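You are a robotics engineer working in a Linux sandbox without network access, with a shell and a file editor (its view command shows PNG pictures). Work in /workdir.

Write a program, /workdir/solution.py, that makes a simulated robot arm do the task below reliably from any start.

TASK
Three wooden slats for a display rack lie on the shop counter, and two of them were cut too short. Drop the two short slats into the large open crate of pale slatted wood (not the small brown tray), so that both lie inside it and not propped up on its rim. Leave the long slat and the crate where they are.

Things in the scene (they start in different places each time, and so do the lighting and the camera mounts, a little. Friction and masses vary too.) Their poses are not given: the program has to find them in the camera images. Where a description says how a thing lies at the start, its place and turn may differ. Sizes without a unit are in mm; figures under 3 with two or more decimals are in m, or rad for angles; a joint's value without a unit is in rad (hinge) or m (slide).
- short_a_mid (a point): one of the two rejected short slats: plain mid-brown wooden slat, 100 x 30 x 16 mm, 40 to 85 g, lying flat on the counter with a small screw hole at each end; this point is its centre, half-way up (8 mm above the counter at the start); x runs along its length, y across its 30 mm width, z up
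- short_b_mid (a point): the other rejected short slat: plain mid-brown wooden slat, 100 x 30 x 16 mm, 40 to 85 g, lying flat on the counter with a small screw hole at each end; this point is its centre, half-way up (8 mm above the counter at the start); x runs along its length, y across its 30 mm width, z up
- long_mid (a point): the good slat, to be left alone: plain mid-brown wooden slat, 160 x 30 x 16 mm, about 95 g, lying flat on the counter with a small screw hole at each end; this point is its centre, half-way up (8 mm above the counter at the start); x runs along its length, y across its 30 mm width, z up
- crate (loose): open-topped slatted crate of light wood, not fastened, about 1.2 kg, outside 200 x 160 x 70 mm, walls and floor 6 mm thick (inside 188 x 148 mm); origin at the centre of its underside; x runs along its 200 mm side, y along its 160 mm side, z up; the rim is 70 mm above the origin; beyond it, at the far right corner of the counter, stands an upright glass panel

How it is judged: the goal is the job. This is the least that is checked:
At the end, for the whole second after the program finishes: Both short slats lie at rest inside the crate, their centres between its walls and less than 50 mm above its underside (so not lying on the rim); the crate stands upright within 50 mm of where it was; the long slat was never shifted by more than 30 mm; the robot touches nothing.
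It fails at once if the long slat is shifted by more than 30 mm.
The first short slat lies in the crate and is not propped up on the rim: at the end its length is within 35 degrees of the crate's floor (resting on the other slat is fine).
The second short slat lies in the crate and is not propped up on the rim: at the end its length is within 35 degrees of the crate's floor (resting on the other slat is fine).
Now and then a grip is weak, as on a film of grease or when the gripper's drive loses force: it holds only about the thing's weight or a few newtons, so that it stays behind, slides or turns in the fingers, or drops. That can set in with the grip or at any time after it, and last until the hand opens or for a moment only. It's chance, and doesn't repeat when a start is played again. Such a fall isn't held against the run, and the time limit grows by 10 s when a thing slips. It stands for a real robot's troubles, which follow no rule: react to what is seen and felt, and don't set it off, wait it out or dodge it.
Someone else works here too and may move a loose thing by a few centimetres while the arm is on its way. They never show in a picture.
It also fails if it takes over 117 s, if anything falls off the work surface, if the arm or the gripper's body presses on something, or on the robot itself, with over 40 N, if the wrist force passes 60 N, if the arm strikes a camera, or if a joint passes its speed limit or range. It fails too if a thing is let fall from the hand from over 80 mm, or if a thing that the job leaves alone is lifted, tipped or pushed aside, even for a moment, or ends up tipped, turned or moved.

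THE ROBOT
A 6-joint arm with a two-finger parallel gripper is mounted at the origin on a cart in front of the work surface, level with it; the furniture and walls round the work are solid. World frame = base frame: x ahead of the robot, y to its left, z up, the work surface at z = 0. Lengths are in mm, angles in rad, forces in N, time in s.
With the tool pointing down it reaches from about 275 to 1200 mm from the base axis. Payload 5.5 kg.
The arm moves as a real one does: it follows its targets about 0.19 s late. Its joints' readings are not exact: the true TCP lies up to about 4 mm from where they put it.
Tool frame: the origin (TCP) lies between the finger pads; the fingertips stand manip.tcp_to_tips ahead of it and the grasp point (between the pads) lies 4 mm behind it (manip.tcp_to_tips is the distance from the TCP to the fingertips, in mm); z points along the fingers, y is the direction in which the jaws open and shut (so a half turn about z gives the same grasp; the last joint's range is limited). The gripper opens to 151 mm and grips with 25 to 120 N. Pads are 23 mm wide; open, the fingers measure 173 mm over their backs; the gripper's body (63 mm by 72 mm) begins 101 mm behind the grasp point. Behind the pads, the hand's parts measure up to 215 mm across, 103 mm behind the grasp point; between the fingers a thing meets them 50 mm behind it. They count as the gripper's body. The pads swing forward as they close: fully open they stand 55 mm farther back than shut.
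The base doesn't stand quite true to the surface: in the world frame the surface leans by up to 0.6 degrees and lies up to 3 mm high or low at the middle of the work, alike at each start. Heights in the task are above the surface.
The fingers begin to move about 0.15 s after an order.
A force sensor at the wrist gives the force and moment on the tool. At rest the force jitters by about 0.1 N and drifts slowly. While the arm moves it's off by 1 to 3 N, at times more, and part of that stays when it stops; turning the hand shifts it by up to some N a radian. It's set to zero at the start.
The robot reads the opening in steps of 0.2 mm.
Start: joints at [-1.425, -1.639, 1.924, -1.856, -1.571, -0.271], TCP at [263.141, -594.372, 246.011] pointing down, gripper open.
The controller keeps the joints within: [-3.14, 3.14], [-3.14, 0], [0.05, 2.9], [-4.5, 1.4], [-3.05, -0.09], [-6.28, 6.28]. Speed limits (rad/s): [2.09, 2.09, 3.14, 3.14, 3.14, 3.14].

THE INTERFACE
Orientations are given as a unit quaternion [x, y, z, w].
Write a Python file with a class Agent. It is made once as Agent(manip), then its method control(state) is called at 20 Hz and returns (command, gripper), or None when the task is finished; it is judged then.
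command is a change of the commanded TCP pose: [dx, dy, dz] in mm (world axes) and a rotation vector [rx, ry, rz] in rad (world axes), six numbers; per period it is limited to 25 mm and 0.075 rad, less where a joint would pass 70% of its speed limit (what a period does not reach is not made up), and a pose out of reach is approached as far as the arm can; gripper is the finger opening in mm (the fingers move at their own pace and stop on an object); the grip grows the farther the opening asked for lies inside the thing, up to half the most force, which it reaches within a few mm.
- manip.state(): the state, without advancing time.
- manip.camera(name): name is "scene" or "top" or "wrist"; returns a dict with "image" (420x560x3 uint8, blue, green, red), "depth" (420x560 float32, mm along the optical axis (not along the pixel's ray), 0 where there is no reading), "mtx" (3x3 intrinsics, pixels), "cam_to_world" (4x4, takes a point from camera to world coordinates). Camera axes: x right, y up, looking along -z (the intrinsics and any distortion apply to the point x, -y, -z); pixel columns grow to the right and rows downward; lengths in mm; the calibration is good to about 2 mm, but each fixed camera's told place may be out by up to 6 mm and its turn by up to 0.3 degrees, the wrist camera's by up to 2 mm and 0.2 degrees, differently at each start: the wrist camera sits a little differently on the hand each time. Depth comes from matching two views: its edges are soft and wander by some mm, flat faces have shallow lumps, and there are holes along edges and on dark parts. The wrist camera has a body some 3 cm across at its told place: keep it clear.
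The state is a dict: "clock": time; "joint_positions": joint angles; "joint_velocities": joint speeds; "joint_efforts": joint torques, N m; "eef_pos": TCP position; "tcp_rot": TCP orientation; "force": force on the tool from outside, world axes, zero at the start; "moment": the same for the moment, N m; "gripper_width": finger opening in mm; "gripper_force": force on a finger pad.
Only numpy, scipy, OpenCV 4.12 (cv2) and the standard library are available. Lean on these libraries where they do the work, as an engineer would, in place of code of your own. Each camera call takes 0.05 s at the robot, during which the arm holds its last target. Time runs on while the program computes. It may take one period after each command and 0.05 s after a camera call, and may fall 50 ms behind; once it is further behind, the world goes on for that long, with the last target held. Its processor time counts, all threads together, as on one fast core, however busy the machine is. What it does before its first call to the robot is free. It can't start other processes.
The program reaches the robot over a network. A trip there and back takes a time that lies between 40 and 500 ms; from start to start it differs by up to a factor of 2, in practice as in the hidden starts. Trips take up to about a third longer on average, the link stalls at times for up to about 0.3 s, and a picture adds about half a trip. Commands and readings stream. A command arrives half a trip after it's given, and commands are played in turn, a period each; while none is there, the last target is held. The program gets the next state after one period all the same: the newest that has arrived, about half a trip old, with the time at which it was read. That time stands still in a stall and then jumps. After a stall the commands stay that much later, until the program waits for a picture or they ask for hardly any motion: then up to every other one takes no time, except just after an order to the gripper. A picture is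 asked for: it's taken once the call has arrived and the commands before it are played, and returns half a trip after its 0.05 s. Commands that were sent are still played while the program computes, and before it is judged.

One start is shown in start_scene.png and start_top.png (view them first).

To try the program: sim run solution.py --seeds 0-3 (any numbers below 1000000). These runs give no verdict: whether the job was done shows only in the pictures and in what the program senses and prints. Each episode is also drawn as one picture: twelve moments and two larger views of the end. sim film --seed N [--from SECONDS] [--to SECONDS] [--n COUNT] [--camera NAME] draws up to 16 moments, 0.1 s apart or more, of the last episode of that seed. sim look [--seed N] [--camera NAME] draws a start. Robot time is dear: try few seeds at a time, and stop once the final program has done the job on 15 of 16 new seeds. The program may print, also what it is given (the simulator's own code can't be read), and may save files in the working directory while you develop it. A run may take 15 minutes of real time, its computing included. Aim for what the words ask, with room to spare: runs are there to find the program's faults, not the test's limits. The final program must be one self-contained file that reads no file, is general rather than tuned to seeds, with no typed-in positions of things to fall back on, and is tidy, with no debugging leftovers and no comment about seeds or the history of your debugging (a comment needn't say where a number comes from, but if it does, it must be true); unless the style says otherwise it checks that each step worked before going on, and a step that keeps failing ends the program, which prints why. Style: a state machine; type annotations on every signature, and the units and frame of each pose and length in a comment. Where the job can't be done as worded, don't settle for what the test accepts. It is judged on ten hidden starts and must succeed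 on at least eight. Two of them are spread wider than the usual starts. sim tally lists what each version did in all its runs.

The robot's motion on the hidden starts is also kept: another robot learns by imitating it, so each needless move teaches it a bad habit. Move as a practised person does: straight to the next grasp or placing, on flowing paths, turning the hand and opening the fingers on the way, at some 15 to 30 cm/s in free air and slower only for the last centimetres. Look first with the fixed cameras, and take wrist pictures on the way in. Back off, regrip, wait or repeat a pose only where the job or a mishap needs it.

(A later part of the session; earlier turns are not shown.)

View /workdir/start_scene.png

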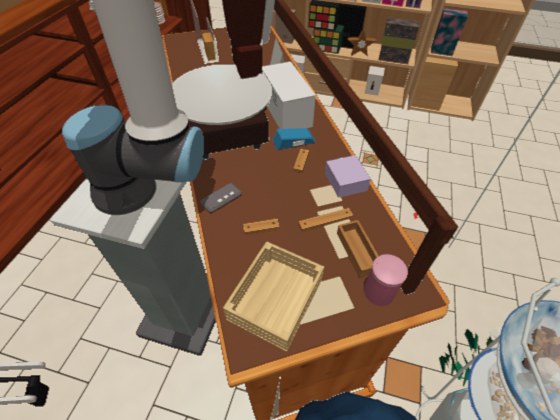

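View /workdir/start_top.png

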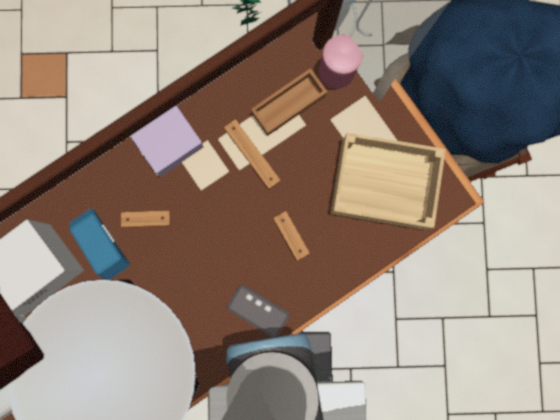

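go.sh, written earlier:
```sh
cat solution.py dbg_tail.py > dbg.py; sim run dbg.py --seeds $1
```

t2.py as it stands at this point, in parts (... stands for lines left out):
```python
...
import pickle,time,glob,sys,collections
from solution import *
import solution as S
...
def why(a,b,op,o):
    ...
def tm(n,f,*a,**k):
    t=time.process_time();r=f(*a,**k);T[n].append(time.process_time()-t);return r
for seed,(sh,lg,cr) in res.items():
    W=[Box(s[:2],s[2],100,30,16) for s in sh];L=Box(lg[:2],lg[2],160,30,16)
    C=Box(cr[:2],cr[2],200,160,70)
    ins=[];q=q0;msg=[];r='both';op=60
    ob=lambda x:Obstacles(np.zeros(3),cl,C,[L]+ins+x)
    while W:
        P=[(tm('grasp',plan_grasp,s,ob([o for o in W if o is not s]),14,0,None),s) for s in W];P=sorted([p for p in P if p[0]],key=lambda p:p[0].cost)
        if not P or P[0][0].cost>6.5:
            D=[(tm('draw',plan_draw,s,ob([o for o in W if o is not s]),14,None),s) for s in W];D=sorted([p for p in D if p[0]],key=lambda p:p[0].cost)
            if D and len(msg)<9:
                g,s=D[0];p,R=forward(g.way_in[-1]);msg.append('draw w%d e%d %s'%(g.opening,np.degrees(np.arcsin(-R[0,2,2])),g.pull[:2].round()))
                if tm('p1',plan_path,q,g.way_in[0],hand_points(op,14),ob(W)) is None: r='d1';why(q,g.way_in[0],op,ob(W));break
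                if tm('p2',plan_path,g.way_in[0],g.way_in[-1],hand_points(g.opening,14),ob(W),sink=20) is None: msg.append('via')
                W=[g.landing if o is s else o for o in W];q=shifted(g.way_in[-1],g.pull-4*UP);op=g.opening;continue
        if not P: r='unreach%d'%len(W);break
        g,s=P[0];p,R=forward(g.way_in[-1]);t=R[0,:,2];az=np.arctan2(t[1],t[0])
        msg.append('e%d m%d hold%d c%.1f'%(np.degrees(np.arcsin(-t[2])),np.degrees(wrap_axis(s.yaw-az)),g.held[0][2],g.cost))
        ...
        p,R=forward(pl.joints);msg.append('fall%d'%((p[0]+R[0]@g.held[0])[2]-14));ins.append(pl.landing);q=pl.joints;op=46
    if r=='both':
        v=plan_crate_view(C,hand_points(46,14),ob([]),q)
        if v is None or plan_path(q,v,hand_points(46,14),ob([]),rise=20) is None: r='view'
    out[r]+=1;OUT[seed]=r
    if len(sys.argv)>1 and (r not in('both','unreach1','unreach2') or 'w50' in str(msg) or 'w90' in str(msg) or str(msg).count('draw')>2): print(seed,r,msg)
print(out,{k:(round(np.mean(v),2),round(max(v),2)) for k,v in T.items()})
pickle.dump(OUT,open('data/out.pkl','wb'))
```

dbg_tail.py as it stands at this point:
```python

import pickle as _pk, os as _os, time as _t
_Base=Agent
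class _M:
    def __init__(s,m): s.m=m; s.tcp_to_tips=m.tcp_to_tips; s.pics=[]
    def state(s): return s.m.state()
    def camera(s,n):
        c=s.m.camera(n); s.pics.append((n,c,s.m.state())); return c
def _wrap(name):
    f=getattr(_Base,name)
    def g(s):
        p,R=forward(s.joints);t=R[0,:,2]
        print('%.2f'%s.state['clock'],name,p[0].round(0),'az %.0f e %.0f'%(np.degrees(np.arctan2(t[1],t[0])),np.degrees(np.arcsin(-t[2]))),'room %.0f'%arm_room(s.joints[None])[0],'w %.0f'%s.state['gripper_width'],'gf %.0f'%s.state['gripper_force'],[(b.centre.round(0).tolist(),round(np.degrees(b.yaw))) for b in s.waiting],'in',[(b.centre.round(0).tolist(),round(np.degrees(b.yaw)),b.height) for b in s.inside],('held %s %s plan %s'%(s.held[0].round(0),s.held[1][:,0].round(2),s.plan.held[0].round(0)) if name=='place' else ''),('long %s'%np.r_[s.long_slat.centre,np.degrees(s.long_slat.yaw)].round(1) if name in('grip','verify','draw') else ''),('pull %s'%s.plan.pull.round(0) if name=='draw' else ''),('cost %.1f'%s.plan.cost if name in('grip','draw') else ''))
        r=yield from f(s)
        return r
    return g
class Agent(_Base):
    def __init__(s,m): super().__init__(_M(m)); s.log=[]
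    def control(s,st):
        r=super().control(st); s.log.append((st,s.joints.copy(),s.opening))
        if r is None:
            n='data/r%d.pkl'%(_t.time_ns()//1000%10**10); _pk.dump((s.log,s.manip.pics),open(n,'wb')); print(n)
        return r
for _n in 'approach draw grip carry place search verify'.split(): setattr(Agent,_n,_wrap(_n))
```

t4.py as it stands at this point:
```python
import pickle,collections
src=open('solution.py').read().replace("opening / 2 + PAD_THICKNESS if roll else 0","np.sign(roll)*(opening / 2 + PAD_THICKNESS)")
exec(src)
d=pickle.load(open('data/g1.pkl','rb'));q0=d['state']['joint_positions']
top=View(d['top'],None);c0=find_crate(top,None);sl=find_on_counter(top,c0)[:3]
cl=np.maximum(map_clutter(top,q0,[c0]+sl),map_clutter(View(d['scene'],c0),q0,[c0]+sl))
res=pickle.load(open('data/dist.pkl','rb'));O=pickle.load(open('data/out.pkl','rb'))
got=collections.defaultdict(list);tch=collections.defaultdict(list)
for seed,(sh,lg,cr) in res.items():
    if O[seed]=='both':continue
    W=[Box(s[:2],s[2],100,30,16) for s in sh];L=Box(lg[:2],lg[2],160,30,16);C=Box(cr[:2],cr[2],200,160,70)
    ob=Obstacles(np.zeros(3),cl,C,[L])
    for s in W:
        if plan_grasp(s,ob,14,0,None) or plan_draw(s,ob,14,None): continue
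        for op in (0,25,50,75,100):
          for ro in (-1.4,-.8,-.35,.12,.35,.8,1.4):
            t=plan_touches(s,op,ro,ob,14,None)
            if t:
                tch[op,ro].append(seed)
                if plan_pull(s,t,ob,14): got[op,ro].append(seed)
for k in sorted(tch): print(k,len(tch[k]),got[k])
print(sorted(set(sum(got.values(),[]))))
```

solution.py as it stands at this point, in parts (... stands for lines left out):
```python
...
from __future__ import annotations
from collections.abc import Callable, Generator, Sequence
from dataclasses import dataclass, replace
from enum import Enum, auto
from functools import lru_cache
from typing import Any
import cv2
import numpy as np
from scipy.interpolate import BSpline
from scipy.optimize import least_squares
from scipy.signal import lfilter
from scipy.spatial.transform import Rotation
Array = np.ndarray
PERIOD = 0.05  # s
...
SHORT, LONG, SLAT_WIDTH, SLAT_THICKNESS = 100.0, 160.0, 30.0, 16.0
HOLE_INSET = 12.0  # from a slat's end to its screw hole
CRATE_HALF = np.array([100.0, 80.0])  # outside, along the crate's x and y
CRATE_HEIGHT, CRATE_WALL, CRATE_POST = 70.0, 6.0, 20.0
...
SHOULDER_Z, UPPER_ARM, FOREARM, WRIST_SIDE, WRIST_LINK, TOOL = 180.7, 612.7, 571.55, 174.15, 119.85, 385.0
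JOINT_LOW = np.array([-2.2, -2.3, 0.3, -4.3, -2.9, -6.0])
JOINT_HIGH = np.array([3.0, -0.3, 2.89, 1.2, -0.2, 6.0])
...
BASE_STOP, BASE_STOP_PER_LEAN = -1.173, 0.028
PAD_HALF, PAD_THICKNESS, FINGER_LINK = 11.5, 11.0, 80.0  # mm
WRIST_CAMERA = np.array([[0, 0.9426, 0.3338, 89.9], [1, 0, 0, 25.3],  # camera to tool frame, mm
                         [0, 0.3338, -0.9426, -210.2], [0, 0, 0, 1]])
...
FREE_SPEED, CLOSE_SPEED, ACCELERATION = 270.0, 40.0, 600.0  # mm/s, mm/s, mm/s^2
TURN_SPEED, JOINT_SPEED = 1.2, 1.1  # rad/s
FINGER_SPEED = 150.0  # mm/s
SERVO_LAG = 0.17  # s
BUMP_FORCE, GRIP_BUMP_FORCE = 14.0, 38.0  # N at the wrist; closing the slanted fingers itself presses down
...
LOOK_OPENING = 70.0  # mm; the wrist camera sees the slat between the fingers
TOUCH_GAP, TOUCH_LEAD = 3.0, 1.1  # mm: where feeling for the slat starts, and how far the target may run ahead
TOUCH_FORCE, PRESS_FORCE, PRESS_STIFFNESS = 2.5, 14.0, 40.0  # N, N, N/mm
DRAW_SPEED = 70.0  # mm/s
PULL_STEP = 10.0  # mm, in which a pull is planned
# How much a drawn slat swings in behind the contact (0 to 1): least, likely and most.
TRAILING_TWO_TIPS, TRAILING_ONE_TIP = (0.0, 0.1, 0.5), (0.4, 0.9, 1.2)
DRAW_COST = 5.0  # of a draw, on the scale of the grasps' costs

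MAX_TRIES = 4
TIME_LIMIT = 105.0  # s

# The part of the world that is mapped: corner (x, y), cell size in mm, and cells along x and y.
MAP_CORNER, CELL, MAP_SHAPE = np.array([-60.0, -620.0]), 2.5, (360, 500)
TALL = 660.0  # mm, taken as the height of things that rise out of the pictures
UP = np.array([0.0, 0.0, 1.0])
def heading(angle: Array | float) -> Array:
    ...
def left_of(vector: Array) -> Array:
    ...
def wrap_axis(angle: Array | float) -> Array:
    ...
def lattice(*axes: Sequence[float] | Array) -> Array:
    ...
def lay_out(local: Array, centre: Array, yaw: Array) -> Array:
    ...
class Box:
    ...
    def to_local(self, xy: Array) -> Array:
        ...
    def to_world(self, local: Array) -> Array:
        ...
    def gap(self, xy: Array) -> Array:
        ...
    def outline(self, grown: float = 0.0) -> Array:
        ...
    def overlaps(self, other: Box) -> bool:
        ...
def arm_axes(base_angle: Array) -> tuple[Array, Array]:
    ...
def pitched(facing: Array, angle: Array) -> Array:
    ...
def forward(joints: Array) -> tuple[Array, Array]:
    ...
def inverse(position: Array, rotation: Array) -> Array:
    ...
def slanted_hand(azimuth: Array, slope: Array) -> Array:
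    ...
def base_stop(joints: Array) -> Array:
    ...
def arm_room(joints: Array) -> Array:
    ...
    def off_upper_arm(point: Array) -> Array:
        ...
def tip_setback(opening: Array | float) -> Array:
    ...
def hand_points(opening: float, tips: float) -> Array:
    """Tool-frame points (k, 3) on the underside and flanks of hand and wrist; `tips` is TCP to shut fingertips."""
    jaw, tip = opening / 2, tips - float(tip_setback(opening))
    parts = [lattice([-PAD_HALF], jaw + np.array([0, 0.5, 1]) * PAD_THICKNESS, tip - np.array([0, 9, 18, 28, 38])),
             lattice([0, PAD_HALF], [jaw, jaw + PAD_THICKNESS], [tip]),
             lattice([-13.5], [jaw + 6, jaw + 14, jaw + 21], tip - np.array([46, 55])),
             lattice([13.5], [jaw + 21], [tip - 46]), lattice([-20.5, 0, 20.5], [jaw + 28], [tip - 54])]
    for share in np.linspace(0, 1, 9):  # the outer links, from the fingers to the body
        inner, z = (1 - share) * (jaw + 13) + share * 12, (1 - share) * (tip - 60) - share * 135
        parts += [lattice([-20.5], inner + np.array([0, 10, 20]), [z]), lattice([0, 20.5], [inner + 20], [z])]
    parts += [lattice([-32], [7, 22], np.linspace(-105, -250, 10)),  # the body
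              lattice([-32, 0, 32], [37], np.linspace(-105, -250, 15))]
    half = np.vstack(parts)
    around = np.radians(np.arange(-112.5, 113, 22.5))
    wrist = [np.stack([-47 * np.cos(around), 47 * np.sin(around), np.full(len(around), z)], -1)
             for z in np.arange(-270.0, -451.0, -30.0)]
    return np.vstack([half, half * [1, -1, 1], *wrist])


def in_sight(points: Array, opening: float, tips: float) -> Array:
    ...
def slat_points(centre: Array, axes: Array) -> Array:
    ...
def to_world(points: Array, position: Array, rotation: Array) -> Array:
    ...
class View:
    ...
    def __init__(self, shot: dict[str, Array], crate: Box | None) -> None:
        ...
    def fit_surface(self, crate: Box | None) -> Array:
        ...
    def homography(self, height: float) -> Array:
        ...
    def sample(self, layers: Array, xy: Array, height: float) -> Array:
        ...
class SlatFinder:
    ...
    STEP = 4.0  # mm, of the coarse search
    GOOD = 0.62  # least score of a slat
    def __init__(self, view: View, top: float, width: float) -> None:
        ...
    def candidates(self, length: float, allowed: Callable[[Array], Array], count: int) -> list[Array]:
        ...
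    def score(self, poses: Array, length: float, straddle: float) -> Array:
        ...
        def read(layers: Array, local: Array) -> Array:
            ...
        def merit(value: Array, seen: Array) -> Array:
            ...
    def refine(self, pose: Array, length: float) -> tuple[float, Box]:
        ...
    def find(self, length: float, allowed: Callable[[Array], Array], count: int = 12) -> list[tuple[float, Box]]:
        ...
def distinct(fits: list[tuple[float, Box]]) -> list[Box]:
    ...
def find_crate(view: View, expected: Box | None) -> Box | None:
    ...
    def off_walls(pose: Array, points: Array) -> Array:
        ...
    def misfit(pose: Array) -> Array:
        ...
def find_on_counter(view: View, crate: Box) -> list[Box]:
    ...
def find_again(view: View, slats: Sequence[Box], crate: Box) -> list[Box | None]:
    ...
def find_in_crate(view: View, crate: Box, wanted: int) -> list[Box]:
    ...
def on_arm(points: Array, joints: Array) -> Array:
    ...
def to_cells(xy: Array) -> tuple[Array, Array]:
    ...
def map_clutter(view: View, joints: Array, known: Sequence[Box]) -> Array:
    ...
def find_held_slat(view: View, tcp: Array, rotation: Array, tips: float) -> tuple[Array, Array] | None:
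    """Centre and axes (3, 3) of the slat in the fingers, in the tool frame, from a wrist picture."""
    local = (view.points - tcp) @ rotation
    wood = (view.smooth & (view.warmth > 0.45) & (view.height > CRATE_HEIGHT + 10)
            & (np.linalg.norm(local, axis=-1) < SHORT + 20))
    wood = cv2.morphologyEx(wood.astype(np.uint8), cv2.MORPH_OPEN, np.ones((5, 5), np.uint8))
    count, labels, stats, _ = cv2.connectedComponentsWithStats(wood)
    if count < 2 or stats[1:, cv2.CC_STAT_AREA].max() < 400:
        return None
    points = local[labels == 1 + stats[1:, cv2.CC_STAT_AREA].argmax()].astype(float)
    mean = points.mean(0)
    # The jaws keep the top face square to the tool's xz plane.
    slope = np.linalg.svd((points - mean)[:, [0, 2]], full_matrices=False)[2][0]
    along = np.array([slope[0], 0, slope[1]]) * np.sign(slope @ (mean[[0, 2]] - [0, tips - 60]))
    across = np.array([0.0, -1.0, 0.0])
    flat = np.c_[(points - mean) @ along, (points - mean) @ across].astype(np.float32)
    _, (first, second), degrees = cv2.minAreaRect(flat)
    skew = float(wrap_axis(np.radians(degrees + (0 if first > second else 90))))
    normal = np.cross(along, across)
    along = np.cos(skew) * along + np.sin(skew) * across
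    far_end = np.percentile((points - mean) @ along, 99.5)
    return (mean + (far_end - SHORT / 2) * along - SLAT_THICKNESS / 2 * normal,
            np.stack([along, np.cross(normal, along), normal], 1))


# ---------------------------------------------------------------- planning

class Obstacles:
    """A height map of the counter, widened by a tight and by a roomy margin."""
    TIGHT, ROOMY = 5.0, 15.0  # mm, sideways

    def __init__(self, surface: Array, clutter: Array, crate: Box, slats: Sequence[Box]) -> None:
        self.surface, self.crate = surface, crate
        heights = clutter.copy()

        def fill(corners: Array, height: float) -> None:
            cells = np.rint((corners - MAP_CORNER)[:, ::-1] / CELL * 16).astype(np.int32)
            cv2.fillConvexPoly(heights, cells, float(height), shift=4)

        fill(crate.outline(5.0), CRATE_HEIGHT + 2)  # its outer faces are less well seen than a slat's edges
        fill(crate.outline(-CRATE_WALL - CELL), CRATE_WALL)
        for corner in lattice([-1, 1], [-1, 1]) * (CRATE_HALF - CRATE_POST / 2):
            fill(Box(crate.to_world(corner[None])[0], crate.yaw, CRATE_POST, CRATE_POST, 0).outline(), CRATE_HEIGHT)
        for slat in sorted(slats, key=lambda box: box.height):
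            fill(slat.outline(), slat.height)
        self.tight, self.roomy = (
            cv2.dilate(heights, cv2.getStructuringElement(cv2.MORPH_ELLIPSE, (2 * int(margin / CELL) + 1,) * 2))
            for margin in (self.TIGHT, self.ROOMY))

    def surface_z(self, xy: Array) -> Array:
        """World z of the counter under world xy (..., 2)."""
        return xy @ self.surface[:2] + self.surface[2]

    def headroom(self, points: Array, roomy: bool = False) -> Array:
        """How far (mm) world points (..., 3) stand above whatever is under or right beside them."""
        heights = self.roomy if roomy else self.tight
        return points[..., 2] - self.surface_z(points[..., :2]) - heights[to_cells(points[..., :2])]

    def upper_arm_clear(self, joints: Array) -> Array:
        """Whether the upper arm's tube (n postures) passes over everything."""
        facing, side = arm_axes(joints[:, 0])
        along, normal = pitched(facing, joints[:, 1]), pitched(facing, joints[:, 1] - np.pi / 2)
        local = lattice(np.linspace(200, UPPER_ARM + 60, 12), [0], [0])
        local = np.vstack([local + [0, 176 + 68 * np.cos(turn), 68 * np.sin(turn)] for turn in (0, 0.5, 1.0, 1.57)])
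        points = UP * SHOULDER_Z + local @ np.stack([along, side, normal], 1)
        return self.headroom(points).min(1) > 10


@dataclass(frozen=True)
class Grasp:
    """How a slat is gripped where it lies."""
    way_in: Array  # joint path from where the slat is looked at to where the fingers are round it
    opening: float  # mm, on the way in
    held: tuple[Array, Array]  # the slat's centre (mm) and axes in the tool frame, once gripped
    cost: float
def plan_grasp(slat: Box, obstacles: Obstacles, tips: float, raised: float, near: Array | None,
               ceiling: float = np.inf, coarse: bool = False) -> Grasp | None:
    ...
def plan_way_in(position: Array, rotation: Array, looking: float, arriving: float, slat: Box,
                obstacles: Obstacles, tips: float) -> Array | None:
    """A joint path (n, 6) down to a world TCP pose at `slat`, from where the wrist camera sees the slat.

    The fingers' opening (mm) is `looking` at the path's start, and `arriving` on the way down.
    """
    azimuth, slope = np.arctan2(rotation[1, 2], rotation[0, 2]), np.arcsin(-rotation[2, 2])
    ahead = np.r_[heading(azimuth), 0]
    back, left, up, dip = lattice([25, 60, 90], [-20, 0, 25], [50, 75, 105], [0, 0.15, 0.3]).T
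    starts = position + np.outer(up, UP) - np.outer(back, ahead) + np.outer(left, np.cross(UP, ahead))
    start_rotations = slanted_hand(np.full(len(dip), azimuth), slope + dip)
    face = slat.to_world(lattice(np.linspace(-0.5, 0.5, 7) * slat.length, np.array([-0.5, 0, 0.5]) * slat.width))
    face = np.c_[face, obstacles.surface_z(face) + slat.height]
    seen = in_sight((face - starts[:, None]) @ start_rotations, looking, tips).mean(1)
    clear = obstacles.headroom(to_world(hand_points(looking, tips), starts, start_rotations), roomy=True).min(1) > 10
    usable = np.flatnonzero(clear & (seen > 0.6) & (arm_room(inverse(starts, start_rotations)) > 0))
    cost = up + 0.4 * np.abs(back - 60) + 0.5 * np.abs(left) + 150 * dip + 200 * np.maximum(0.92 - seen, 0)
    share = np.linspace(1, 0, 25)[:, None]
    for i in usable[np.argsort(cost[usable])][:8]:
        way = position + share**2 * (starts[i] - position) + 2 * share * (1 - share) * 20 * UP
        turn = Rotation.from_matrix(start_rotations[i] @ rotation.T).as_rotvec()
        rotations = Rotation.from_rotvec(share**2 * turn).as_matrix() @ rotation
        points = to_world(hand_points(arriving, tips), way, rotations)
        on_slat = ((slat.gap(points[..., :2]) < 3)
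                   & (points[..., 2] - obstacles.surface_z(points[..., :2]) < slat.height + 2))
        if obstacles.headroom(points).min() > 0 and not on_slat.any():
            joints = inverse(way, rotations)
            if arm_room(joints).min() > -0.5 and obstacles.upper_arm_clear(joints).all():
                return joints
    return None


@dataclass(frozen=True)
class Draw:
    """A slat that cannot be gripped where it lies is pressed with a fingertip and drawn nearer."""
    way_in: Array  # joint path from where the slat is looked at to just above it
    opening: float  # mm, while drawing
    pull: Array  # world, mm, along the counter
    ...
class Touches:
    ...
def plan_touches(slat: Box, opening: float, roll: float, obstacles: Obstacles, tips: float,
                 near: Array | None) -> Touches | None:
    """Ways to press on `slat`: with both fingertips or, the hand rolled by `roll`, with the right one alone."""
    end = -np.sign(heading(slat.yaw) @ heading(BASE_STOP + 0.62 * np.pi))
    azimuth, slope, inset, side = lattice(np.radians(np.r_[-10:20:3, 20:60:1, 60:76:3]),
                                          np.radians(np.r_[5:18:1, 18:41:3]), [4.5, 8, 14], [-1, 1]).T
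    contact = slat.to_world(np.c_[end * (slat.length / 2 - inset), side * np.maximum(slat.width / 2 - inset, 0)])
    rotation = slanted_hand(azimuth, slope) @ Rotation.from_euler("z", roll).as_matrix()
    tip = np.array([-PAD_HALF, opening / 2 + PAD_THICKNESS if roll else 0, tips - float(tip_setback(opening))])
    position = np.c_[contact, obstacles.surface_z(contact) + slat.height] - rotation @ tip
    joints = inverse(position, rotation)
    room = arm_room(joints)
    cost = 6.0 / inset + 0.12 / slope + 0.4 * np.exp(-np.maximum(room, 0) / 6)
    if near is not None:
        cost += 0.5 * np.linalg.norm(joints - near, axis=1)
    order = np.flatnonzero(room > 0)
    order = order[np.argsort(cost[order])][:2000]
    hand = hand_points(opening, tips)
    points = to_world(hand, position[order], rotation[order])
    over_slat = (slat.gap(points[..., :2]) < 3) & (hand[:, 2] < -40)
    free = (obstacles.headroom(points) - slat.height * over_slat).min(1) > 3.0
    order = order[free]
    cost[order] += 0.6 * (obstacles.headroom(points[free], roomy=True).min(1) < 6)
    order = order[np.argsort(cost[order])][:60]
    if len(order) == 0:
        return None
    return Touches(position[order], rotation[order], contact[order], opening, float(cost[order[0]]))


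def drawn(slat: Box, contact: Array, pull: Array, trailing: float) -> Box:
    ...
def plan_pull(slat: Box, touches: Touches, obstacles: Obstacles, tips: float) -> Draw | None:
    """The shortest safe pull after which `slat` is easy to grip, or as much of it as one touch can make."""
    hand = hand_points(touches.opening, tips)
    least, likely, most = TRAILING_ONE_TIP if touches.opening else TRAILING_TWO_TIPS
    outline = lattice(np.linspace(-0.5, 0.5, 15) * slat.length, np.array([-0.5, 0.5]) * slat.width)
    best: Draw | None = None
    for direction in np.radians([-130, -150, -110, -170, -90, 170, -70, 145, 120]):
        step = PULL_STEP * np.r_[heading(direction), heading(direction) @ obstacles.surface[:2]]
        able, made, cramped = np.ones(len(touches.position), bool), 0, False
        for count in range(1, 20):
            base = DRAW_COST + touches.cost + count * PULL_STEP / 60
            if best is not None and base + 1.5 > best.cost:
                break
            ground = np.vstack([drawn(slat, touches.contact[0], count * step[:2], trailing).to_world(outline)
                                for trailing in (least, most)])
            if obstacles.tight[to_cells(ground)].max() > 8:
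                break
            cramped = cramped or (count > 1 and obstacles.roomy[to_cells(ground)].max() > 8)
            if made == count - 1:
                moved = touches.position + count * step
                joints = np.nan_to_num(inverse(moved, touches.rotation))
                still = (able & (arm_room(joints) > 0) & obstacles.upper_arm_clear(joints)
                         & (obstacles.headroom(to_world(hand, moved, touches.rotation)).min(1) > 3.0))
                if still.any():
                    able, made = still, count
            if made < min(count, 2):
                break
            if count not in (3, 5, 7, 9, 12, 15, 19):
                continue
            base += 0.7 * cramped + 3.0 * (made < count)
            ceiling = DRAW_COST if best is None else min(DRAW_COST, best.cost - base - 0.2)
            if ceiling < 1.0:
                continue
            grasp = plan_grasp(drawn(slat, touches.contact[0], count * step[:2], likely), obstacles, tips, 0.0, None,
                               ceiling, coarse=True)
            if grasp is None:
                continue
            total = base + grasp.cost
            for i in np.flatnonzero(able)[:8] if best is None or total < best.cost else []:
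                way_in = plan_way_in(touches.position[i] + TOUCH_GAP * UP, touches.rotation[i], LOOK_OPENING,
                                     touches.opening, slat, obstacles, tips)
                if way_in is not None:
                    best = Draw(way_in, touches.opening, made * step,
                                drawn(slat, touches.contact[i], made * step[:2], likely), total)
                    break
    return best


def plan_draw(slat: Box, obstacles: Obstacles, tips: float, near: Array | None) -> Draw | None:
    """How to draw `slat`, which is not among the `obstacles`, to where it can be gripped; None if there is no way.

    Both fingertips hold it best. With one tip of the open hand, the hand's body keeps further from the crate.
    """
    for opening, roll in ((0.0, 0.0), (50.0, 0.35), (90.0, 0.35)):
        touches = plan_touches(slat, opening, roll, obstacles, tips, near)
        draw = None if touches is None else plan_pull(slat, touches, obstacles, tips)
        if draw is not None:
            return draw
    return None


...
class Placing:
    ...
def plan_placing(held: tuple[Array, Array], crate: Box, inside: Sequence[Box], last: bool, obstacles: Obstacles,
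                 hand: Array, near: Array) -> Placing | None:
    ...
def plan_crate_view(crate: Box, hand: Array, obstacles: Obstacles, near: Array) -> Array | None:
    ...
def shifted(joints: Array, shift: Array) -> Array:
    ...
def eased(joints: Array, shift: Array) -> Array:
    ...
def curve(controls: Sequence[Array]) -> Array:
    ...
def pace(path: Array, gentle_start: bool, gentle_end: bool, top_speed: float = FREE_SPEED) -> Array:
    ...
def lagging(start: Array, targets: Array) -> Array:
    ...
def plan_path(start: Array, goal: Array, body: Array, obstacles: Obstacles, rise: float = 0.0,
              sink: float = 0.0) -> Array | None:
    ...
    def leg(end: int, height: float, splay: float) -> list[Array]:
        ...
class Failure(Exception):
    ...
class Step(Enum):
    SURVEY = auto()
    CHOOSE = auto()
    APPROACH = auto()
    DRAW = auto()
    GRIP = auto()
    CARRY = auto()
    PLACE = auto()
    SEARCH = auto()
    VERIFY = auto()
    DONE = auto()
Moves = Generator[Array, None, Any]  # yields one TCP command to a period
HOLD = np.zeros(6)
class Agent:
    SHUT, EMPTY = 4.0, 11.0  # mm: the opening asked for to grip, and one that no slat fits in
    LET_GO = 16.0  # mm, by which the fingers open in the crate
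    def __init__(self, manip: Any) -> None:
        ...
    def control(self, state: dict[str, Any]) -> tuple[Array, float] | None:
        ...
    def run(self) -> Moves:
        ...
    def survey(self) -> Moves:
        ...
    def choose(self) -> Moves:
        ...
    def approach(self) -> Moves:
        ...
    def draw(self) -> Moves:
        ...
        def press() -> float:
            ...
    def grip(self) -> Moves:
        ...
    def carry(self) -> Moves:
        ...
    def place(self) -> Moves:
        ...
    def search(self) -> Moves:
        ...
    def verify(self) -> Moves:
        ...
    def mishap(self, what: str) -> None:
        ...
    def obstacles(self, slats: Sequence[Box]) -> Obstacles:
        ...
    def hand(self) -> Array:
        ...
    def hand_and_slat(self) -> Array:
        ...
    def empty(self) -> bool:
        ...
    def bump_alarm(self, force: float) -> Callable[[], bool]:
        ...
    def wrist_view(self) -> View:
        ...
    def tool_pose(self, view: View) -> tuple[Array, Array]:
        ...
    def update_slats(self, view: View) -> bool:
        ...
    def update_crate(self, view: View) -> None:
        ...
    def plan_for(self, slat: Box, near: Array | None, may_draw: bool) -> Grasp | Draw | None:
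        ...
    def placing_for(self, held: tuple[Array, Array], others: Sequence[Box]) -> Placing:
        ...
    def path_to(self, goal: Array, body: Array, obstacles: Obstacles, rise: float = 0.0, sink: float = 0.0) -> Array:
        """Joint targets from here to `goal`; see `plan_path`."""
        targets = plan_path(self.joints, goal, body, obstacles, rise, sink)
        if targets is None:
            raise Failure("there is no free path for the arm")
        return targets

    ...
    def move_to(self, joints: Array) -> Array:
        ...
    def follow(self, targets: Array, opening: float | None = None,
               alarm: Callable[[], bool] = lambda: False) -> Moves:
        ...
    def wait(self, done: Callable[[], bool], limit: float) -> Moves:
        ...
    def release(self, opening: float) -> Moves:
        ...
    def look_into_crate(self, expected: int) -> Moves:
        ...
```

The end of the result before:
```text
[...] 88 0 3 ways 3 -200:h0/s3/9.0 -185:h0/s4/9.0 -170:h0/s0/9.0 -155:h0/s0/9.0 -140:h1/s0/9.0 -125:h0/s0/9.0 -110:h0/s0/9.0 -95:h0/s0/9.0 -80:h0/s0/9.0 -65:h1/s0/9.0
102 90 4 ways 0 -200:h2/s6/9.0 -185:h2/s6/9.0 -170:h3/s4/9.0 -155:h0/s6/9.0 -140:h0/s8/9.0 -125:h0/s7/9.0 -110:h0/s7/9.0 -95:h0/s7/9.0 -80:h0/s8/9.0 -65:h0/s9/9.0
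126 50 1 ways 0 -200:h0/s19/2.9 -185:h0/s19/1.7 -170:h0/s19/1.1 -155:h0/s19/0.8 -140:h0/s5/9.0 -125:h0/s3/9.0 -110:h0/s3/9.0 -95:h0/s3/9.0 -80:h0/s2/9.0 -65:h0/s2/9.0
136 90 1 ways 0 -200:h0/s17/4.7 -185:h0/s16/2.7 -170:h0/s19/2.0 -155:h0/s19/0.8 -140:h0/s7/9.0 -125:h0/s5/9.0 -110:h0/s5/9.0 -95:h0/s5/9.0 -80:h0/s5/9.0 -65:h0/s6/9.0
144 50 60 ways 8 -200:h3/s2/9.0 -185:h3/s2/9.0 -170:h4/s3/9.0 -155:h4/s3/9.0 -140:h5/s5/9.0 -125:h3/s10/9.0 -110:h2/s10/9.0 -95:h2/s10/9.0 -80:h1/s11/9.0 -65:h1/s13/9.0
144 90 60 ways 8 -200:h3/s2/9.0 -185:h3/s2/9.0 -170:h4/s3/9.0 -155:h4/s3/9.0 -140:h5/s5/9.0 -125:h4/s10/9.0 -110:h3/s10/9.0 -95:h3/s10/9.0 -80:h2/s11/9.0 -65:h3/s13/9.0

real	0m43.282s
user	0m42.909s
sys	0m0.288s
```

```bash
cd /workdir && cp solution.py v16.py && python3 - <<'E'
s=open('solution.py').read()
def rep(a,b):
    global s
    assert s.count(a)==1,a
    s=s.replace(a,b)
rep('''DRAW_COST = 5.0''','''# The hand's opening (mm) and roll about its fingers (rad) for a draw, in the order in which they are tried.
# Both fingertips hold a slat best; a rolled hand presses with its lower one and keeps further from the crate.
POINTERS = ((0.0, 0.0), (0.0, -0.35), (0.0, -1.4), (50.0, 0.35), (75.0, 0.12), (90.0, 0.35))
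DRAW_COST = 5.0''')
rep('''    return np.vstack([half, half * [1, -1, 1], *wrist])''','''    camera = WRIST_CAMERA[:3, 3] + lattice([-20, 20], [-20, 20], [-20, 20])
    return np.vstack([half, half * [1, -1, 1], *wrist, camera])''')
rep('''on the underside and flanks of hand and wrist; `tips` is TCP to shut fingertips."""''','''under and beside the hand, wrist and camera; `tips` is TCP to shut fingertips."""''')
rep('''    opening: float  # mm
    cost: float  # of the best''','''    opening: float  # mm
    trailing: tuple[float, float, float]  # see `drawn`: least, likely and most
    cost: float  # of the best''')
rep("with the right one alone.","with the lower one alone.")
rep("opening / 2 + PAD_THICKNESS if roll else 0, tips","np.sign(roll) * (opening / 2 + PAD_THICKNESS), tips")
rep("contact[order], opening, float(cost[order[0]]))","contact[order], opening,\n                   TRAILING_ONE_TIP if roll else TRAILING_TWO_TIPS, float(cost[order[0]]))")
rep("TRAILING_ONE_TIP if touches.opening else TRAILING_TWO_TIPS","touches.trailing")
rep('''None if there is no way.

    Both fingertips hold it best. With one tip of the open hand, the hand's body keeps further from the crate.
    """
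    for opening, roll in ((0.0, 0.0), (50.0, 0.35), (90.0, 0.35)):''','''None if there is no way."""
    for opening, roll in POINTERS:''')
rep('''"""How to draw `slat`, which is not among the `obstacles`, to where it can be gripped; None if there is no way."""''','''"""How to draw `slat`, which is not among the `obstacles`, to where it can be gripped, if there is a way."""''')
open('solution.py','w').write(s)
E
awk 'length>120' solution.py; export OMP_NUM_THREADS=1 OPENBLAS_NUM_THREADS=1; cp data/out.pkl data/out16.pkl; python3 t2.py v; python3 -c "
import pickle;a=pickle.load(open('data/out16.pkl','rb'));b=pickle.load(open('data/out.pkl','rb'));print({k:(a[k],b[k]) for k in a if a[k]!=b[k]})"
```

```text
0.06448676499999995
19 both ['draw w0 e16 [-49.  -9.]', 'e26 m-8 hold40 c3.9', 'fall26', 'draw w0 e13 [-39.   7.]', 'draw w0 e15 [-59.  10.]', 'draw w0 e24 [-30.  -5.]', 'e25 m-8 hold26 c2.7', 'fall36']
56 both ['draw w0 e17 [-19. -23.]', 'e18 m18 hold29 c3.7', 'fall31', 'draw w0 e12 [-30.   5.]', 'draw w0 e13 [-69.  12.]', 'e21 m12 hold27 c3.1', 'fall29']
81 both ['draw w0 e24 [-10. -28.]', 'e29 m11 hold33 c3.3', 'fall27', 'draw w0 e13 [-20.   3.]', 'draw w0 e15 [-30.  -5.]', 'draw w0 e17 [-30.  -5.]', 'draw w0 e18 [-25.  43.]', 'e17 m-11 hold37 c4.2', 'fall41']
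85 both ['draw w0 e26 [-77. -92.]', 'e33 m19 hold6 c2.5', 'fall47', 'draw w0 e5 [-52. -30.]', 'draw w0 e15 [-122. -146.]', 'e36 m7 hold3 c0.9', 'fall53']
95 place ['e18 m11 hold37 c2.9']
100 both ['draw w0 e13 [-89. -16.]', 'e32 m10 hold15 c1.1', 'fall34', 'draw w0 e12 [-39.  -7.]', 'draw w0 e18 [-30.  -5.]', 'e19 m4 hold15 c3.0', 'fall42']
123 both ['e35 m-5 hold3 c0.8', 'fall34', 'draw w75 e29 [-20.  -3.]', 'draw w75 e39 [-39.  -7.]', 'draw w0 e35 [-104.  -60.]', 'e57 m-1 hold17 c0.8', 'fall39']
138 both ['draw w0 e16 [-43. -25.]', 'e25 m15 hold41 c4.4', 'fall27', 'draw w0 e12 [-41.  29.]', 'draw w0 e16 [-41.  29.]', 'draw w0 e14 [-41.  29.]', 'draw w0 e20 [-32. -38.]', 'e24 m12 hold16 c2.7', 'fall32']
157 both ['draw w0 e29 [-15.  26.]', 'e22 m30 hold30 c4.0', 'fall31', 'draw w0 e16 [-39.  -7.]', 'draw w0 e21 [-20.  -3.]', 'e26 m-29 hold42 c4.9', 'fall42']
Counter({'both': 100, 'unreach1': 33, 'unreach2': 6, 'place': 1}) {'grasp': (np.float64(0.02), 0.15), 'p1': (np.float64(0.03), 0.26), 'p2': (np.float64(0.01), 0.09), 'place': (np.float64(0.03), 0.04), 'p3': (np.float64(0.01), 0.19), 'p4': (np.float64(0.0), 0.01), 'draw': (np.float64(0.29), 1.47)}
{33: ('unreach1', 'both'), 35: ('unreach1', 'both'), 46: ('unreach1', 'both'), 86: ('unreach1', 'both'), 115: ('unreach1', 'both'), 139: ('unreach1', 'both')}
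```

```bash
cd /workdir && sed -i "s/('pull %s'%s.plan.pull.round(0)/('pull %s roll %.2f'%(s.plan.pull.round(0),np.arcsin(-R[0,2,1]*-1))/" dbg_tail.py && bash go.sh 33,86,139; sim tally | tail -2
```

```text
seed 33: ran (61.54 s, 2.5 s of it while the program computed)
  peaks (forces smoothed over 0.04 s; joint_speed as a share of its limit): {'wrist_N': 23.37, 'joint_speed': 0.33}; upsets: ['short_a was moved 18 mm at 5.3 s']
  printed:
    1.89 approach [ 263. -595.  246.] az -179 e 90 room 60 w 151 gf 0 [([419.0, 210.0], 63), ([515.0, 199.0], 86)] in []    
    7.22 grip [427. 184.  22.] az 58 e 18 room 3 w 60 gf 0 [([441.0, 213.0], 63), ([518.0, 200.0], 85)] in []  long [461.   52.3  48.6]  cost 4.3
    8.24 carry [427. 184.  22.] az 58 e 18 room 3 w 28 gf 59 [([441.0, 213.0], 63), ([518.0, 200.0], 85)] in []    
    11.91 place [ 522. -286.  146.] az 60 e 40 room 15 w 27 gf 59 [([518.0, 200.0], 85)] in [] held [-3. -2. 30.] [ 0.34 -0.05  0.94] plan [ 1. -0. 36.]   
    13.73 approach [ 496. -247.   72.] az 70 e 40 room 6 w 38 gf 0 [([518.0, 200.0], 85)] in [([502.0, -226.0], 73, 22.0)]    
    17.98 draw [496. 145.  38.] az 48 e 13 room 1 w 10 gf 0 [([518.0, 197.0], 85)] in [([502.0, -226.0], 73, 22.0)]  long [461.   52.3  48.6] pull [-20.  -3.   0.] roll -0.00 cost 15.8
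    22.92 approach [476. 141.  33.] az 48 e 13 room -1 w 0 gf 10 [([499.0, 194.0], 84)] in [([502.0, -226.0], 73, 22.0)]    
    25.98 draw [490. 147.  38.] az 50 e 13 room 0 w 22 gf 0 [([509.0, 200.0], 88)] in [([502.0, -226.0], 73, 22.0)]  long [461.   52.3  48.6] pull [-39.  -7.  -0.] roll 0.00 cost 14.4
    31.34 approach [450. 140.  33.] az 50 e 13 room 0 w 0 gf 5 [([472.0, 193.0], 85)] in [([502.0, -226.0], 73, 22.0)]    
    34.28 draw [486. 147.  38.] az 50 e 13 room 4 w 18 gf 0 [([497.0, 202.0], 98)] in [([502.0, -226.0], 73, 22.0)]  long [461.   52.3  48.6] pull [-52. -30.   0.] roll 0.00 cost 14.6
    39.97 approach [434. 117.  33.] az 50 e 13 room 3 w 0 gf 0 [([448.0, 172.0], 95)] in [([502.0, -226.0], 73, 22.0)]    
    43.17 draw [484. 150.  38.] az 50 e 13 room 5 w 1 gf 0 [([488.0, 201.0], 103)] in [([502.0, -226.0], 73, 22.0)]  long [461.   52.3  48.6] pull [-52. -30.   0.] roll -0.00 cost 14.7
    48.78 approach [432. 120.  33.] az 50 e 13 room 2 w -0 gf 5 [([439.0, 171.0], 100)] in [([502.0, -226.0], 73, 22.0)]    
    51.48 grip [442. 169.  23.] az 56 e 20 room 3 w 90 gf 0 [([435.0, 170.0], 103)] in [([502.0, -226.0], 73, 22.0)]  long [461.   52.3  48.6]  cost 5.7
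    52.75 carry [442. 169.  23.] az 56 e 20 room 3 w 29 gf 55 [([435.0, 170.0], 103)] in [([502.0, -226.0], 73, 22.0)]    
    56.33 place [ 521. -284.  142.] az 60 e 40 room 15 w 29 gf 54 [] in [([502.0, -226.0], 73, 22.0)] held [-6. -3. 18.] [ 0.36 -0.12  0.93] plan [ 1. -0. 33.]   
    58.14 verify [ 542. -247.   73.] az 60 e 40 room 3 w 34 gf 0 [] in [([502.0, -226.0], 73, 22.0), ([544.0, -237.0], 67, 22.0)]  long [461.   52.3  48.6]  
    Done: both short slats lie in the crate.
    data/r4305127147.pkl
seed 86: ran (14.97 s, 1.4 s of it while the program computed)
  peaks (forces smoothed over 0.04 s; joint_speed as a share of its limit): {'wrist_N': 18.56, 'joint_speed': 0.39}
  printed:
    1.28 approach [ 263. -595.  246.] az -132 e 90 room 60 w 151 gf 0 [([510.0, 112.0], 50), ([529.0, 13.0], 65)] in []    
    6.40 grip [503.  93.  20.] az 46 e 20 room 7 w 60 gf 0 [([518.0, 111.0], 49), ([536.0, 14.0], 64)] in []  long [451.9 166.2  45.6]  cost 3.7
    7.11 carry [503.  93.  20.] az 46 e 20 room 7 w 28 gf 54 [([518.0, 111.0], 49), ([536.0, 14.0], 64)] in []    
    9.85 place [ 519. -226.  145.] az 40 e 48 room 15 w 28 gf 60 [([536.0, 14.0], 64)] in [] held [-4. -1. 21.] [ 0.37 -0.02  0.93] plan [-2. -0. 26.]   
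    11.52 verify [ 534. -198.   64.] az 40 e 48 room 3 w 43 gf 0 [([536.0, 14.0], 64)] in [([542.0, -190.0], 42, 22.0)]  long [451.9 166.2  45.6]  
    Stopped in VERIFY: 1 of 2 slats in the crate; no safe grasp at (536, 14) mm, because the scale keeps the base from turning that way.
    data/r4269956907.pkl
seed 139: ran (15.3 s, 1.48 s of it while the program computed)
  peaks (forces smoothed over 0.04 s; joint_speed as a share of its limit): {'wrist_N': 16.62, 'joint_speed': 0.41}
  printed:
    1.38 approach [ 263. -595.  246.] az -128 e 90 room 60 w 151 gf 0 [([542.0, 98.0], 31), ([599.0, -19.0], 40)] in []    
    6.51 grip [515.  84.  21.] az 44 e 19 room 6 w 60 gf 0 [([541.0, 99.0], 31), ([595.0, -19.0], 40)] in []  long [480.4 171.7  58.6]  cost 4.3
    7.19 carry [515.  84.  21.] az 44 e 19 room 6 w 31 gf 27 [([541.0, 99.0], 31), ([595.0, -19.0], 40)] in []    
    10.07 place [ 542. -266.  145.] az 50 e 40 room 16 w 29 gf 58 [([595.0, -19.0], 40)] in [] held [-3.  6. 28.] [0.34 0.15 0.93] plan [ 2. -0. 37.]   
    11.76 verify [ 537. -243.   74.] az 40 e 48 room 10 w 43 gf 0 [([595.0, -19.0], 40)] in [([554.0, -237.0], 31, 22.0)]  long [480.4 171.7  58.6]  
    Stopped in VERIFY: 1 of 2 slats in the crate; no safe grasp at (595, -19) mm, because the scale keeps the base from turning that way.
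    data/r4270739649.pkl
seed 33 drawn, picture: /workdir/pics/film_50_33.png
seed 86 drawn, picture: /workdir/pics/film_50_86.png
seed 139 drawn, picture: /workdir/pics/film_50_139.png
3 run
version 17, dbg.py: 3 runs, on seeds 33,86,139; peak wrist force 23 N, highest fall 12 mm, largest shift of a thing to be left alone 0 mm
The program as it stands hasn't run.
```

```bash
cd /workdir && cat replay.py; export OMP_NUM_THREADS=1 OPENBLAS_NUM_THREADS=1; python3 - <<'E'
from solution import *
from replay import replay
import pickle
res=pickle.load(open('data/dist.pkl','rb'))
for seed,f in((86,'data/r4269956907.pkl'),(139,'data/r4270739649.pkl')):
    A=replay(f);s=A.waiting[0];print(seed,res[seed],A.crate,s,A.surface)
    for name,cl in(('map',A.clutter),('none',A.clutter*0)):
        ob=Obstacles(A.surface,cl,A.crate,[A.long_slat])
        for op,ro in POINTERS+((0,-1.57),(0,-1.2),(25,-1.4),(50,-1.4),(50,-.8)):
            t=plan_touches(s,op,ro,ob,14,None)
            if t: print(name,op,ro,len(t.position),plan_pull(s,t,ob,14) is not None)
E
```

```text
import pickle,sys
from solution import *
np.set_printoptions(precision=2,suppress=True,linewidth=200)
def replay(f):
    log,pics=pickle.load(open(f,'rb'))
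    class M:
        tcp_to_tips=14.;i=-1
        def camera(s,n): s.i+=1;assert pics[s.i][0]==n;return pics[s.i][1]
        def state(s): return pics[s.i][2]
    a=Agent(M())
    for st,q,w in log:
        if a.control(st) is None: break
    return a
Stopped in VERIFY: 1 of 2 slats in the crate; no safe grasp at (536, 14) mm, because the scale keeps the base from turning that way.
86 (array([[513.02, 114.84,   0.86],
       [536.77,  22.03,   1.16]]), array([444.56, 169.09,   0.82]), array([ 533.6 , -180.14,    1.27])) Box(centre=array([ 535.29, -175.76]), yaw=1.264810951594362, length=np.float64(200.0), width=np.float64(160.0), height=70.0) Box(centre=array([536.14,  13.59]), yaw=1.1207304763960306, length=100.0, width=30.0, height=16.0) [ 0.  -0.   0.3]
map 0 -1.57 7 False
map 25 -1.4 32 True
map 50 -1.4 60 True
none 0 -1.57 7 False
none 25 -1.4 32 True
none 50 -1.4 60 True
Stopped in VERIFY: 1 of 2 slats in the crate; no safe grasp at (595, -19) mm, because the scale keeps the base from turning that way.
139 (array([[537.87, 110.03,   0.56],
       [596.14,  -8.41,   0.71]]), array([475.64, 182.82,   1.04]), array([ 551.  , -204.38,    1.17])) Box(centre=array([ 552.94, -208.94]), yaw=1.143132954464965, length=np.float64(200.0), width=np.float64(160.0), height=70.0) Box(centre=array([594.56, -19.16]), yaw=0.6981317007977318, length=100.0, width=30.0, height=16.0) [ 0.   -0.01  1.7 ]
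map 0 -1.57 15 True
map 25 -1.4 60 True
map 50 -1.4 60 True
map 50 -0.8 60 True
none 0 -1.57 15 True
none 25 -1.4 60 True
none 50 -1.4 60 True
none 50 -0.8 60 True
```

```bash
cd /workdir && sed -i 's/^POINTERS = .*/POINTERS = ((0.0, 0.0), (0.0, -0.35), (50.0, -1.4), (50.0, 0.35), (75.0, 0.12), (90.0, 0.35))/' solution.py && bash go.sh 86,139; sim tally | tail -2; export OMP_NUM_THREADS=1 OPENBLAS_NUM_THREADS=1; python3 t2.py | tail -1
```

```text
seed 86: ran (36.56 s, 3.32 s of it while the program computed)
  peaks (forces smoothed over 0.04 s; joint_speed as a share of its limit): {'wrist_N': 24.29, 'joint_speed': 0.54}
  printed:
    1.27 approach [ 263. -595.  246.] az -132 e 90 room 60 w 151 gf 0 [([510.0, 112.0], 50), ([529.0, 13.0], 65)] in []    
    6.38 grip [502.  93.  20.] az 46 e 20 room 7 w 60 gf 0 [([518.0, 111.0], 48), ([536.0, 13.0], 66)] in []  long [451.6 165.9  45.4]  cost 3.7
    7.09 carry [502.  93.  20.] az 46 e 20 room 7 w 28 gf 54 [([518.0, 111.0], 48), ([536.0, 13.0], 66)] in []    
    9.83 place [ 519. -226.  145.] az 40 e 48 room 15 w 28 gf 60 [([536.0, 13.0], 66)] in [] held [-4. -1. 21.] [ 0.37 -0.03  0.93] plan [-2. -0. 26.]   
    11.44 approach [ 530. -209.   65.] az 40 e 48 room 7 w 43 gf 0 [([536.0, 13.0], 66)] in [([538.0, -201.0], 42, 22.0)]    
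    16.11 draw [519. -11.  58.] az 36 e 33 room 10 w 50 gf 0 [([536.0, 13.0], 66)] in [([538.0, -201.0], 42, 22.0)]  long [451.3 167.1  46.1] pull [-20.   3.  -0.] roll 0.97 cost 13.4
    19.40 approach [499.  -7.  54.] az 36 e 33 room 3 w 50 gf 2 [([523.0, 11.0], 53)] in [([538.0, -201.0], 42, 22.0)]    
    24.07 draw [490. -27.  36.] az 35 e 12 room 51 w -0 gf 0 [([525.0, 5.0], 47)] in [([538.0, -201.0], 42, 22.0)]  long [454.6 167.1  45.6] pull [-41.  29.  -0.] roll -0.00 cost 9.7
    26.41 approach [449.   2.  34.] az 35 e 12 room 2 w 0 gf 4 [([486.0, 32.0], 43)] in [([538.0, -201.0], 42, 22.0)]    
    28.88 grip [465.   6.  22.] az 40 e 25 room 21 w 60 gf 0 [([484.0, 29.0], 49)] in [([538.0, -201.0], 42, 22.0)]  long [453.3 167.   45.6]  cost 3.4
    29.56 carry [465.   6.  22.] az 40 e 25 room 21 w 30 gf 54 [([484.0, 29.0], 49)] in [([538.0, -201.0], 42, 22.0)]    
    31.97 place [ 505. -153.  145.] az 10 e 48 room 15 w 29 gf 57 [] in [([539.0, -201.0], 44, 22.0)] held [-1. -5. 28.] [ 0.43 -0.13  0.9 ] plan [ 4.  0. 35.]   
    33.63 verify [ 519. -162.   70.] az 30 e 48 room 9 w 38 gf 0 [] in [([539.0, -201.0], 44, 22.0), ([532.0, -149.0], 38, 22.0)]  long [453.3 167.   45.6]  
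    Done: both short slats lie in the crate.
    data/r4359693502.pkl
seed 139: ran (44.7 s, 3.56 s of it while the program computed)
  peaks (forces smoothed over 0.04 s; joint_speed as a share of its limit): {'wrist_N': 20.55, 'joint_speed': 0.41}
  printed:
    1.38 approach [ 263. -595.  246.] az -128 e 90 room 60 w 151 gf 0 [([542.0, 98.0], 31), ([599.0, -19.0], 40)] in []    
    6.49 grip [515.  84.  22.] az 44 e 19 room 6 w 60 gf 0 [([541.0, 99.0], 31), ([595.0, -19.0], 40)] in []  long [480.  171.1  58.6]  cost 4.3
    7.18 carry [515.  84.  22.] az 44 e 19 room 6 w 32 gf 28 [([541.0, 99.0], 31), ([595.0, -19.0], 40)] in []    
    9.97 place [ 547. -256.  145.] az 50 e 40 room 13 w 29 gf 58 [([595.0, -19.0], 40)] in [] held [-3.  7. 28.] [0.34 0.17 0.93] plan [ 2. -0. 37.]   
    11.64 approach [ 536. -242.   74.] az 40 e 48 room 10 w 43 gf 0 [([595.0, -19.0], 40)] in [([553.0, -237.0], 29, 22.0)]    
    16.57 draw [561. -31.  61.] az 28 e 30 room 0 w 50 gf 0 [([596.0, -20.0], 40)] in [([553.0, -237.0], 29, 22.0)]  long [480.  171.1  58.6] pull [-49.  -9.  -0.] roll 1.02 cost 14.5
    22.32 approach [512. -40.  55.] az 28 e 30 room 1 w 50 gf 2 [([549.0, -34.0], 32)] in [([553.0, -237.0], 29, 22.0)]    
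    26.64 draw [507. -54.  39.] az 28 e 18 room 17 w -0 gf 0 [([543.0, -26.0], 42)] in [([553.0, -237.0], 29, 22.0)]  long [482.1 170.5  58.6] pull [-69. -12.  -0.] roll -0.00 cost 8.2
    30.64 approach [438. -67.  35.] az 28 e 18 room 3 w 0 gf 7 [([475.0, -39.0], 41)] in [([553.0, -237.0], 29, 22.0)]    
    33.01 grip [453. -78.  25.] az 38 e 36 room 65 w 60 gf 0 [([472.0, -58.0], 44)] in [([553.0, -237.0], 29, 22.0)]  long [481.2 171.1  58.6]  cost 1.7
    33.77 carry [453. -78.  25.] az 38 e 36 room 65 w 27 gf 57 [([472.0, -58.0], 44)] in [([553.0, -237.0], 29, 22.0)]    
    34.8 s: the slat slips from the fingers.
    34.80 approach [ 470. -127.  131.] az 37 e 41 room 46 w 4 gf 0 [([472.0, -58.0], 44)] in [([553.0, -237.0], 29, 22.0)]    
    37.30 grip [452. -78.  25.] az 36 e 36 room 54 w 60 gf 0 [([476.0, -61.0], 36)] in [([553.0, -237.0], 29, 22.0)]  long [482.  171.5  59. ]  cost 1.7
    38.05 carry [452. -78.  25.] az 36 e 36 room 54 w 26 gf 60 [([476.0, -61.0], 36)] in [([553.0, -237.0], 29, 22.0)]    
    40.12 place [ 525. -211.  134.] az 30 e 48 room 15 w 26 gf 61 [] in [([553.0, -237.0], 29, 22.0)] held [ 5.  0. 30.] [ 0.6  -0.02  0.8 ] plan [ 7.  0. 31.]   
    41.73 verify [ 540. -200.   69.] az 30 e 48 room 5 w 31 gf 0 [] in [([553.0, -237.0], 29, 22.0), ([562.0, -188.0], 31, 22.0)]  long [482.  171.5  59. ]  
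    Done: both short slats lie in the crate.
    data/r4368350770.pkl
seed 86 drawn, picture: /workdir/pics/film_52_86.png
seed 139 drawn, picture: /workdir/pics/film_52_139.png
2 run
version 18, dbg.py: 2 runs, on seeds 86,139; peak wrist force 24 N, highest fall 12 mm, largest shift of a thing to be left alone 0 mm
The program as it stands hasn't run.
Counter({'both': 100, 'unreach1': 33, 'unreach2': 6, 'place': 1}) {'grasp': (np.float64(0.02), 0.14), 'p1': (np.float64(0.03), 0.27), 'p2': (np.float64(0.01), 0.09), 'place': (np.float64(0.03), 0.04), 'p3': (np.float64(0.02), 0.18), 'p4': (np.float64(0.0), 0.01), 'draw': (np.float64(0.29), 1.41)}
```

View /workdir/pics/film_52_139.png

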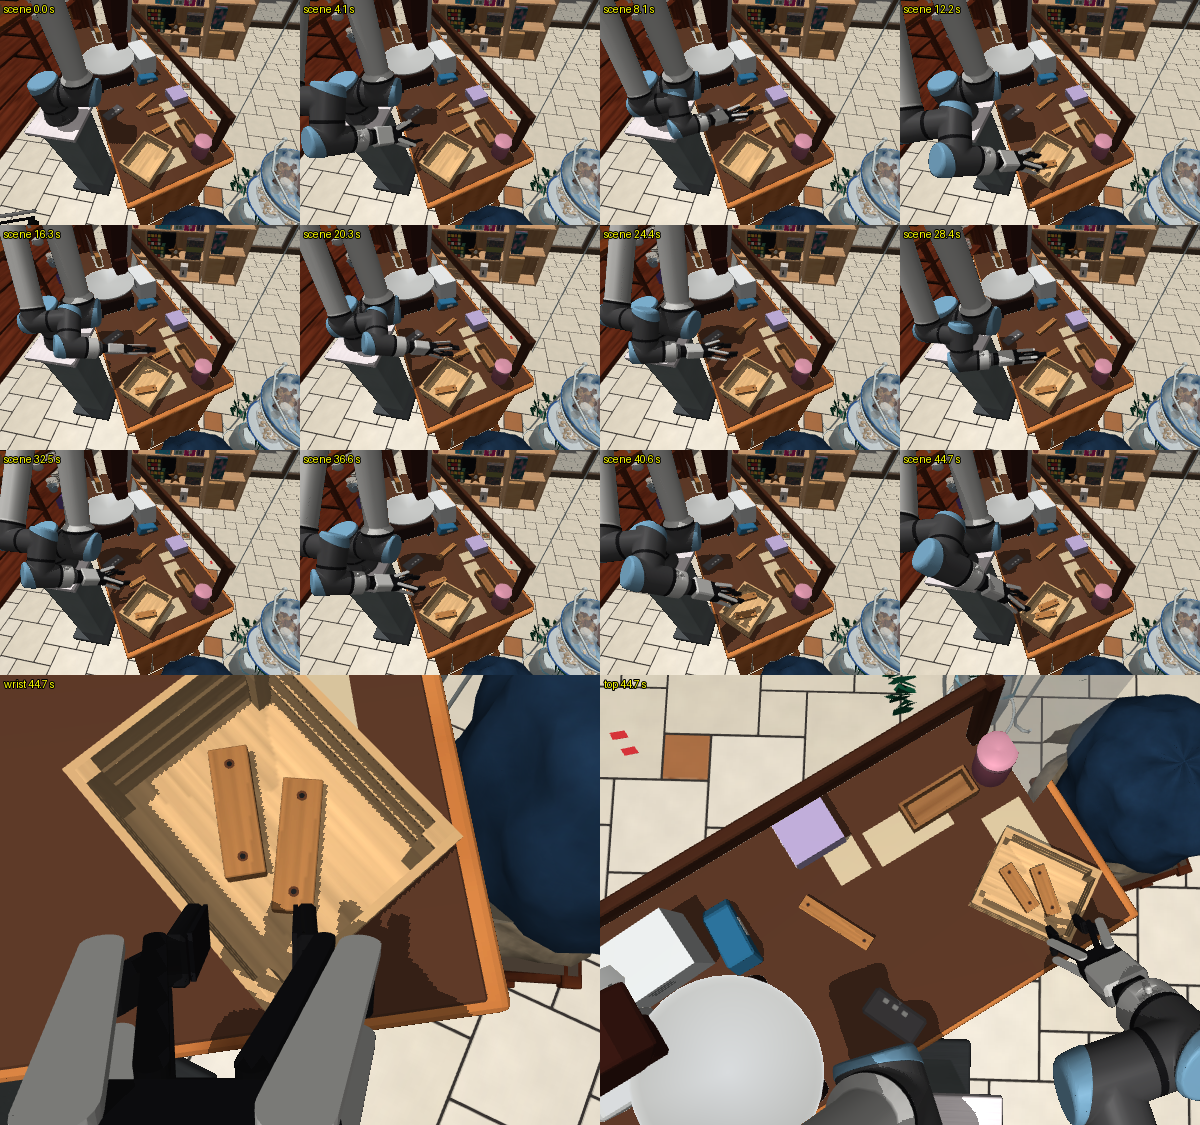

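```bash
cd /workdir && python3 - <<'E'
s=open('solution.py').read()
a='''        """Joint targets from here to `goal`; see `plan_path`."""
'''
assert a in s
s=s.replace(a,a+'''        if obstacles.headroom(to_world(body, *forward(self.joints))).min() < 2:
            rise = max(rise, 15.0)  # lift straight off whatever is touched, so as not to drag it along
''')
open('solution.py','w').write(s)
t=open('t2.py').read()
t=t.replace("g.way_in[0],hand_points(op,14),ob(W)) is None","g.way_in[0],hand_points(op,14),ob(W),rise=15*(ob(W).headroom(to_world(hand_points(op,14),*forward(q))).min()<2)) is None")
open('t2.py','w').write(t)
E
export OMP_NUM_THREADS=1 OPENBLAS_NUM_THREADS=1; python3 t2.py | tail -4; python3 -m pyflakes solution.py; awk 'length>120' solution.py; grep -niE "seed|debug|todo|open\(" solution.py
python3 - <<'E'
import ast
t=ast.parse(open('/workdir/solution.py').read())
for n in ast.walk(t):
    if isinstance(n,ast.FunctionDef):
        if n.returns is None or any(a.annotation is None and a.arg!='self' for a in n.args.args): print('unannotated',n.name)
src=open('/workdir/solution.py').read()
import re
for n in t.body:
    names=[n.name] if isinstance(n,(ast.FunctionDef,ast.ClassDef)) else [x.id for tg in getattr(n,'targets',[]) for x in ast.walk(tg) if isinstance(x,ast.Name)]
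    for k in names:
        if len(re.findall(r'\b'+k+r'\b',src))<2: print('unused',k)
E
```

```text
0.06938652600000006
Counter({'both': 100, 'unreach1': 33, 'unreach2': 6, 'place': 1}) {'grasp': (np.float64(0.02), 0.14), 'p1': (np.float64(0.03), 0.27), 'p2': (np.float64(0.01), 0.09), 'place': (np.float64(0.03), 0.04), 'p3': (np.float64(0.01), 0.18), 'p4': (np.float64(0.0), 0.01), 'draw': (np.float64(0.29), 1.34)}
unused Agent
```

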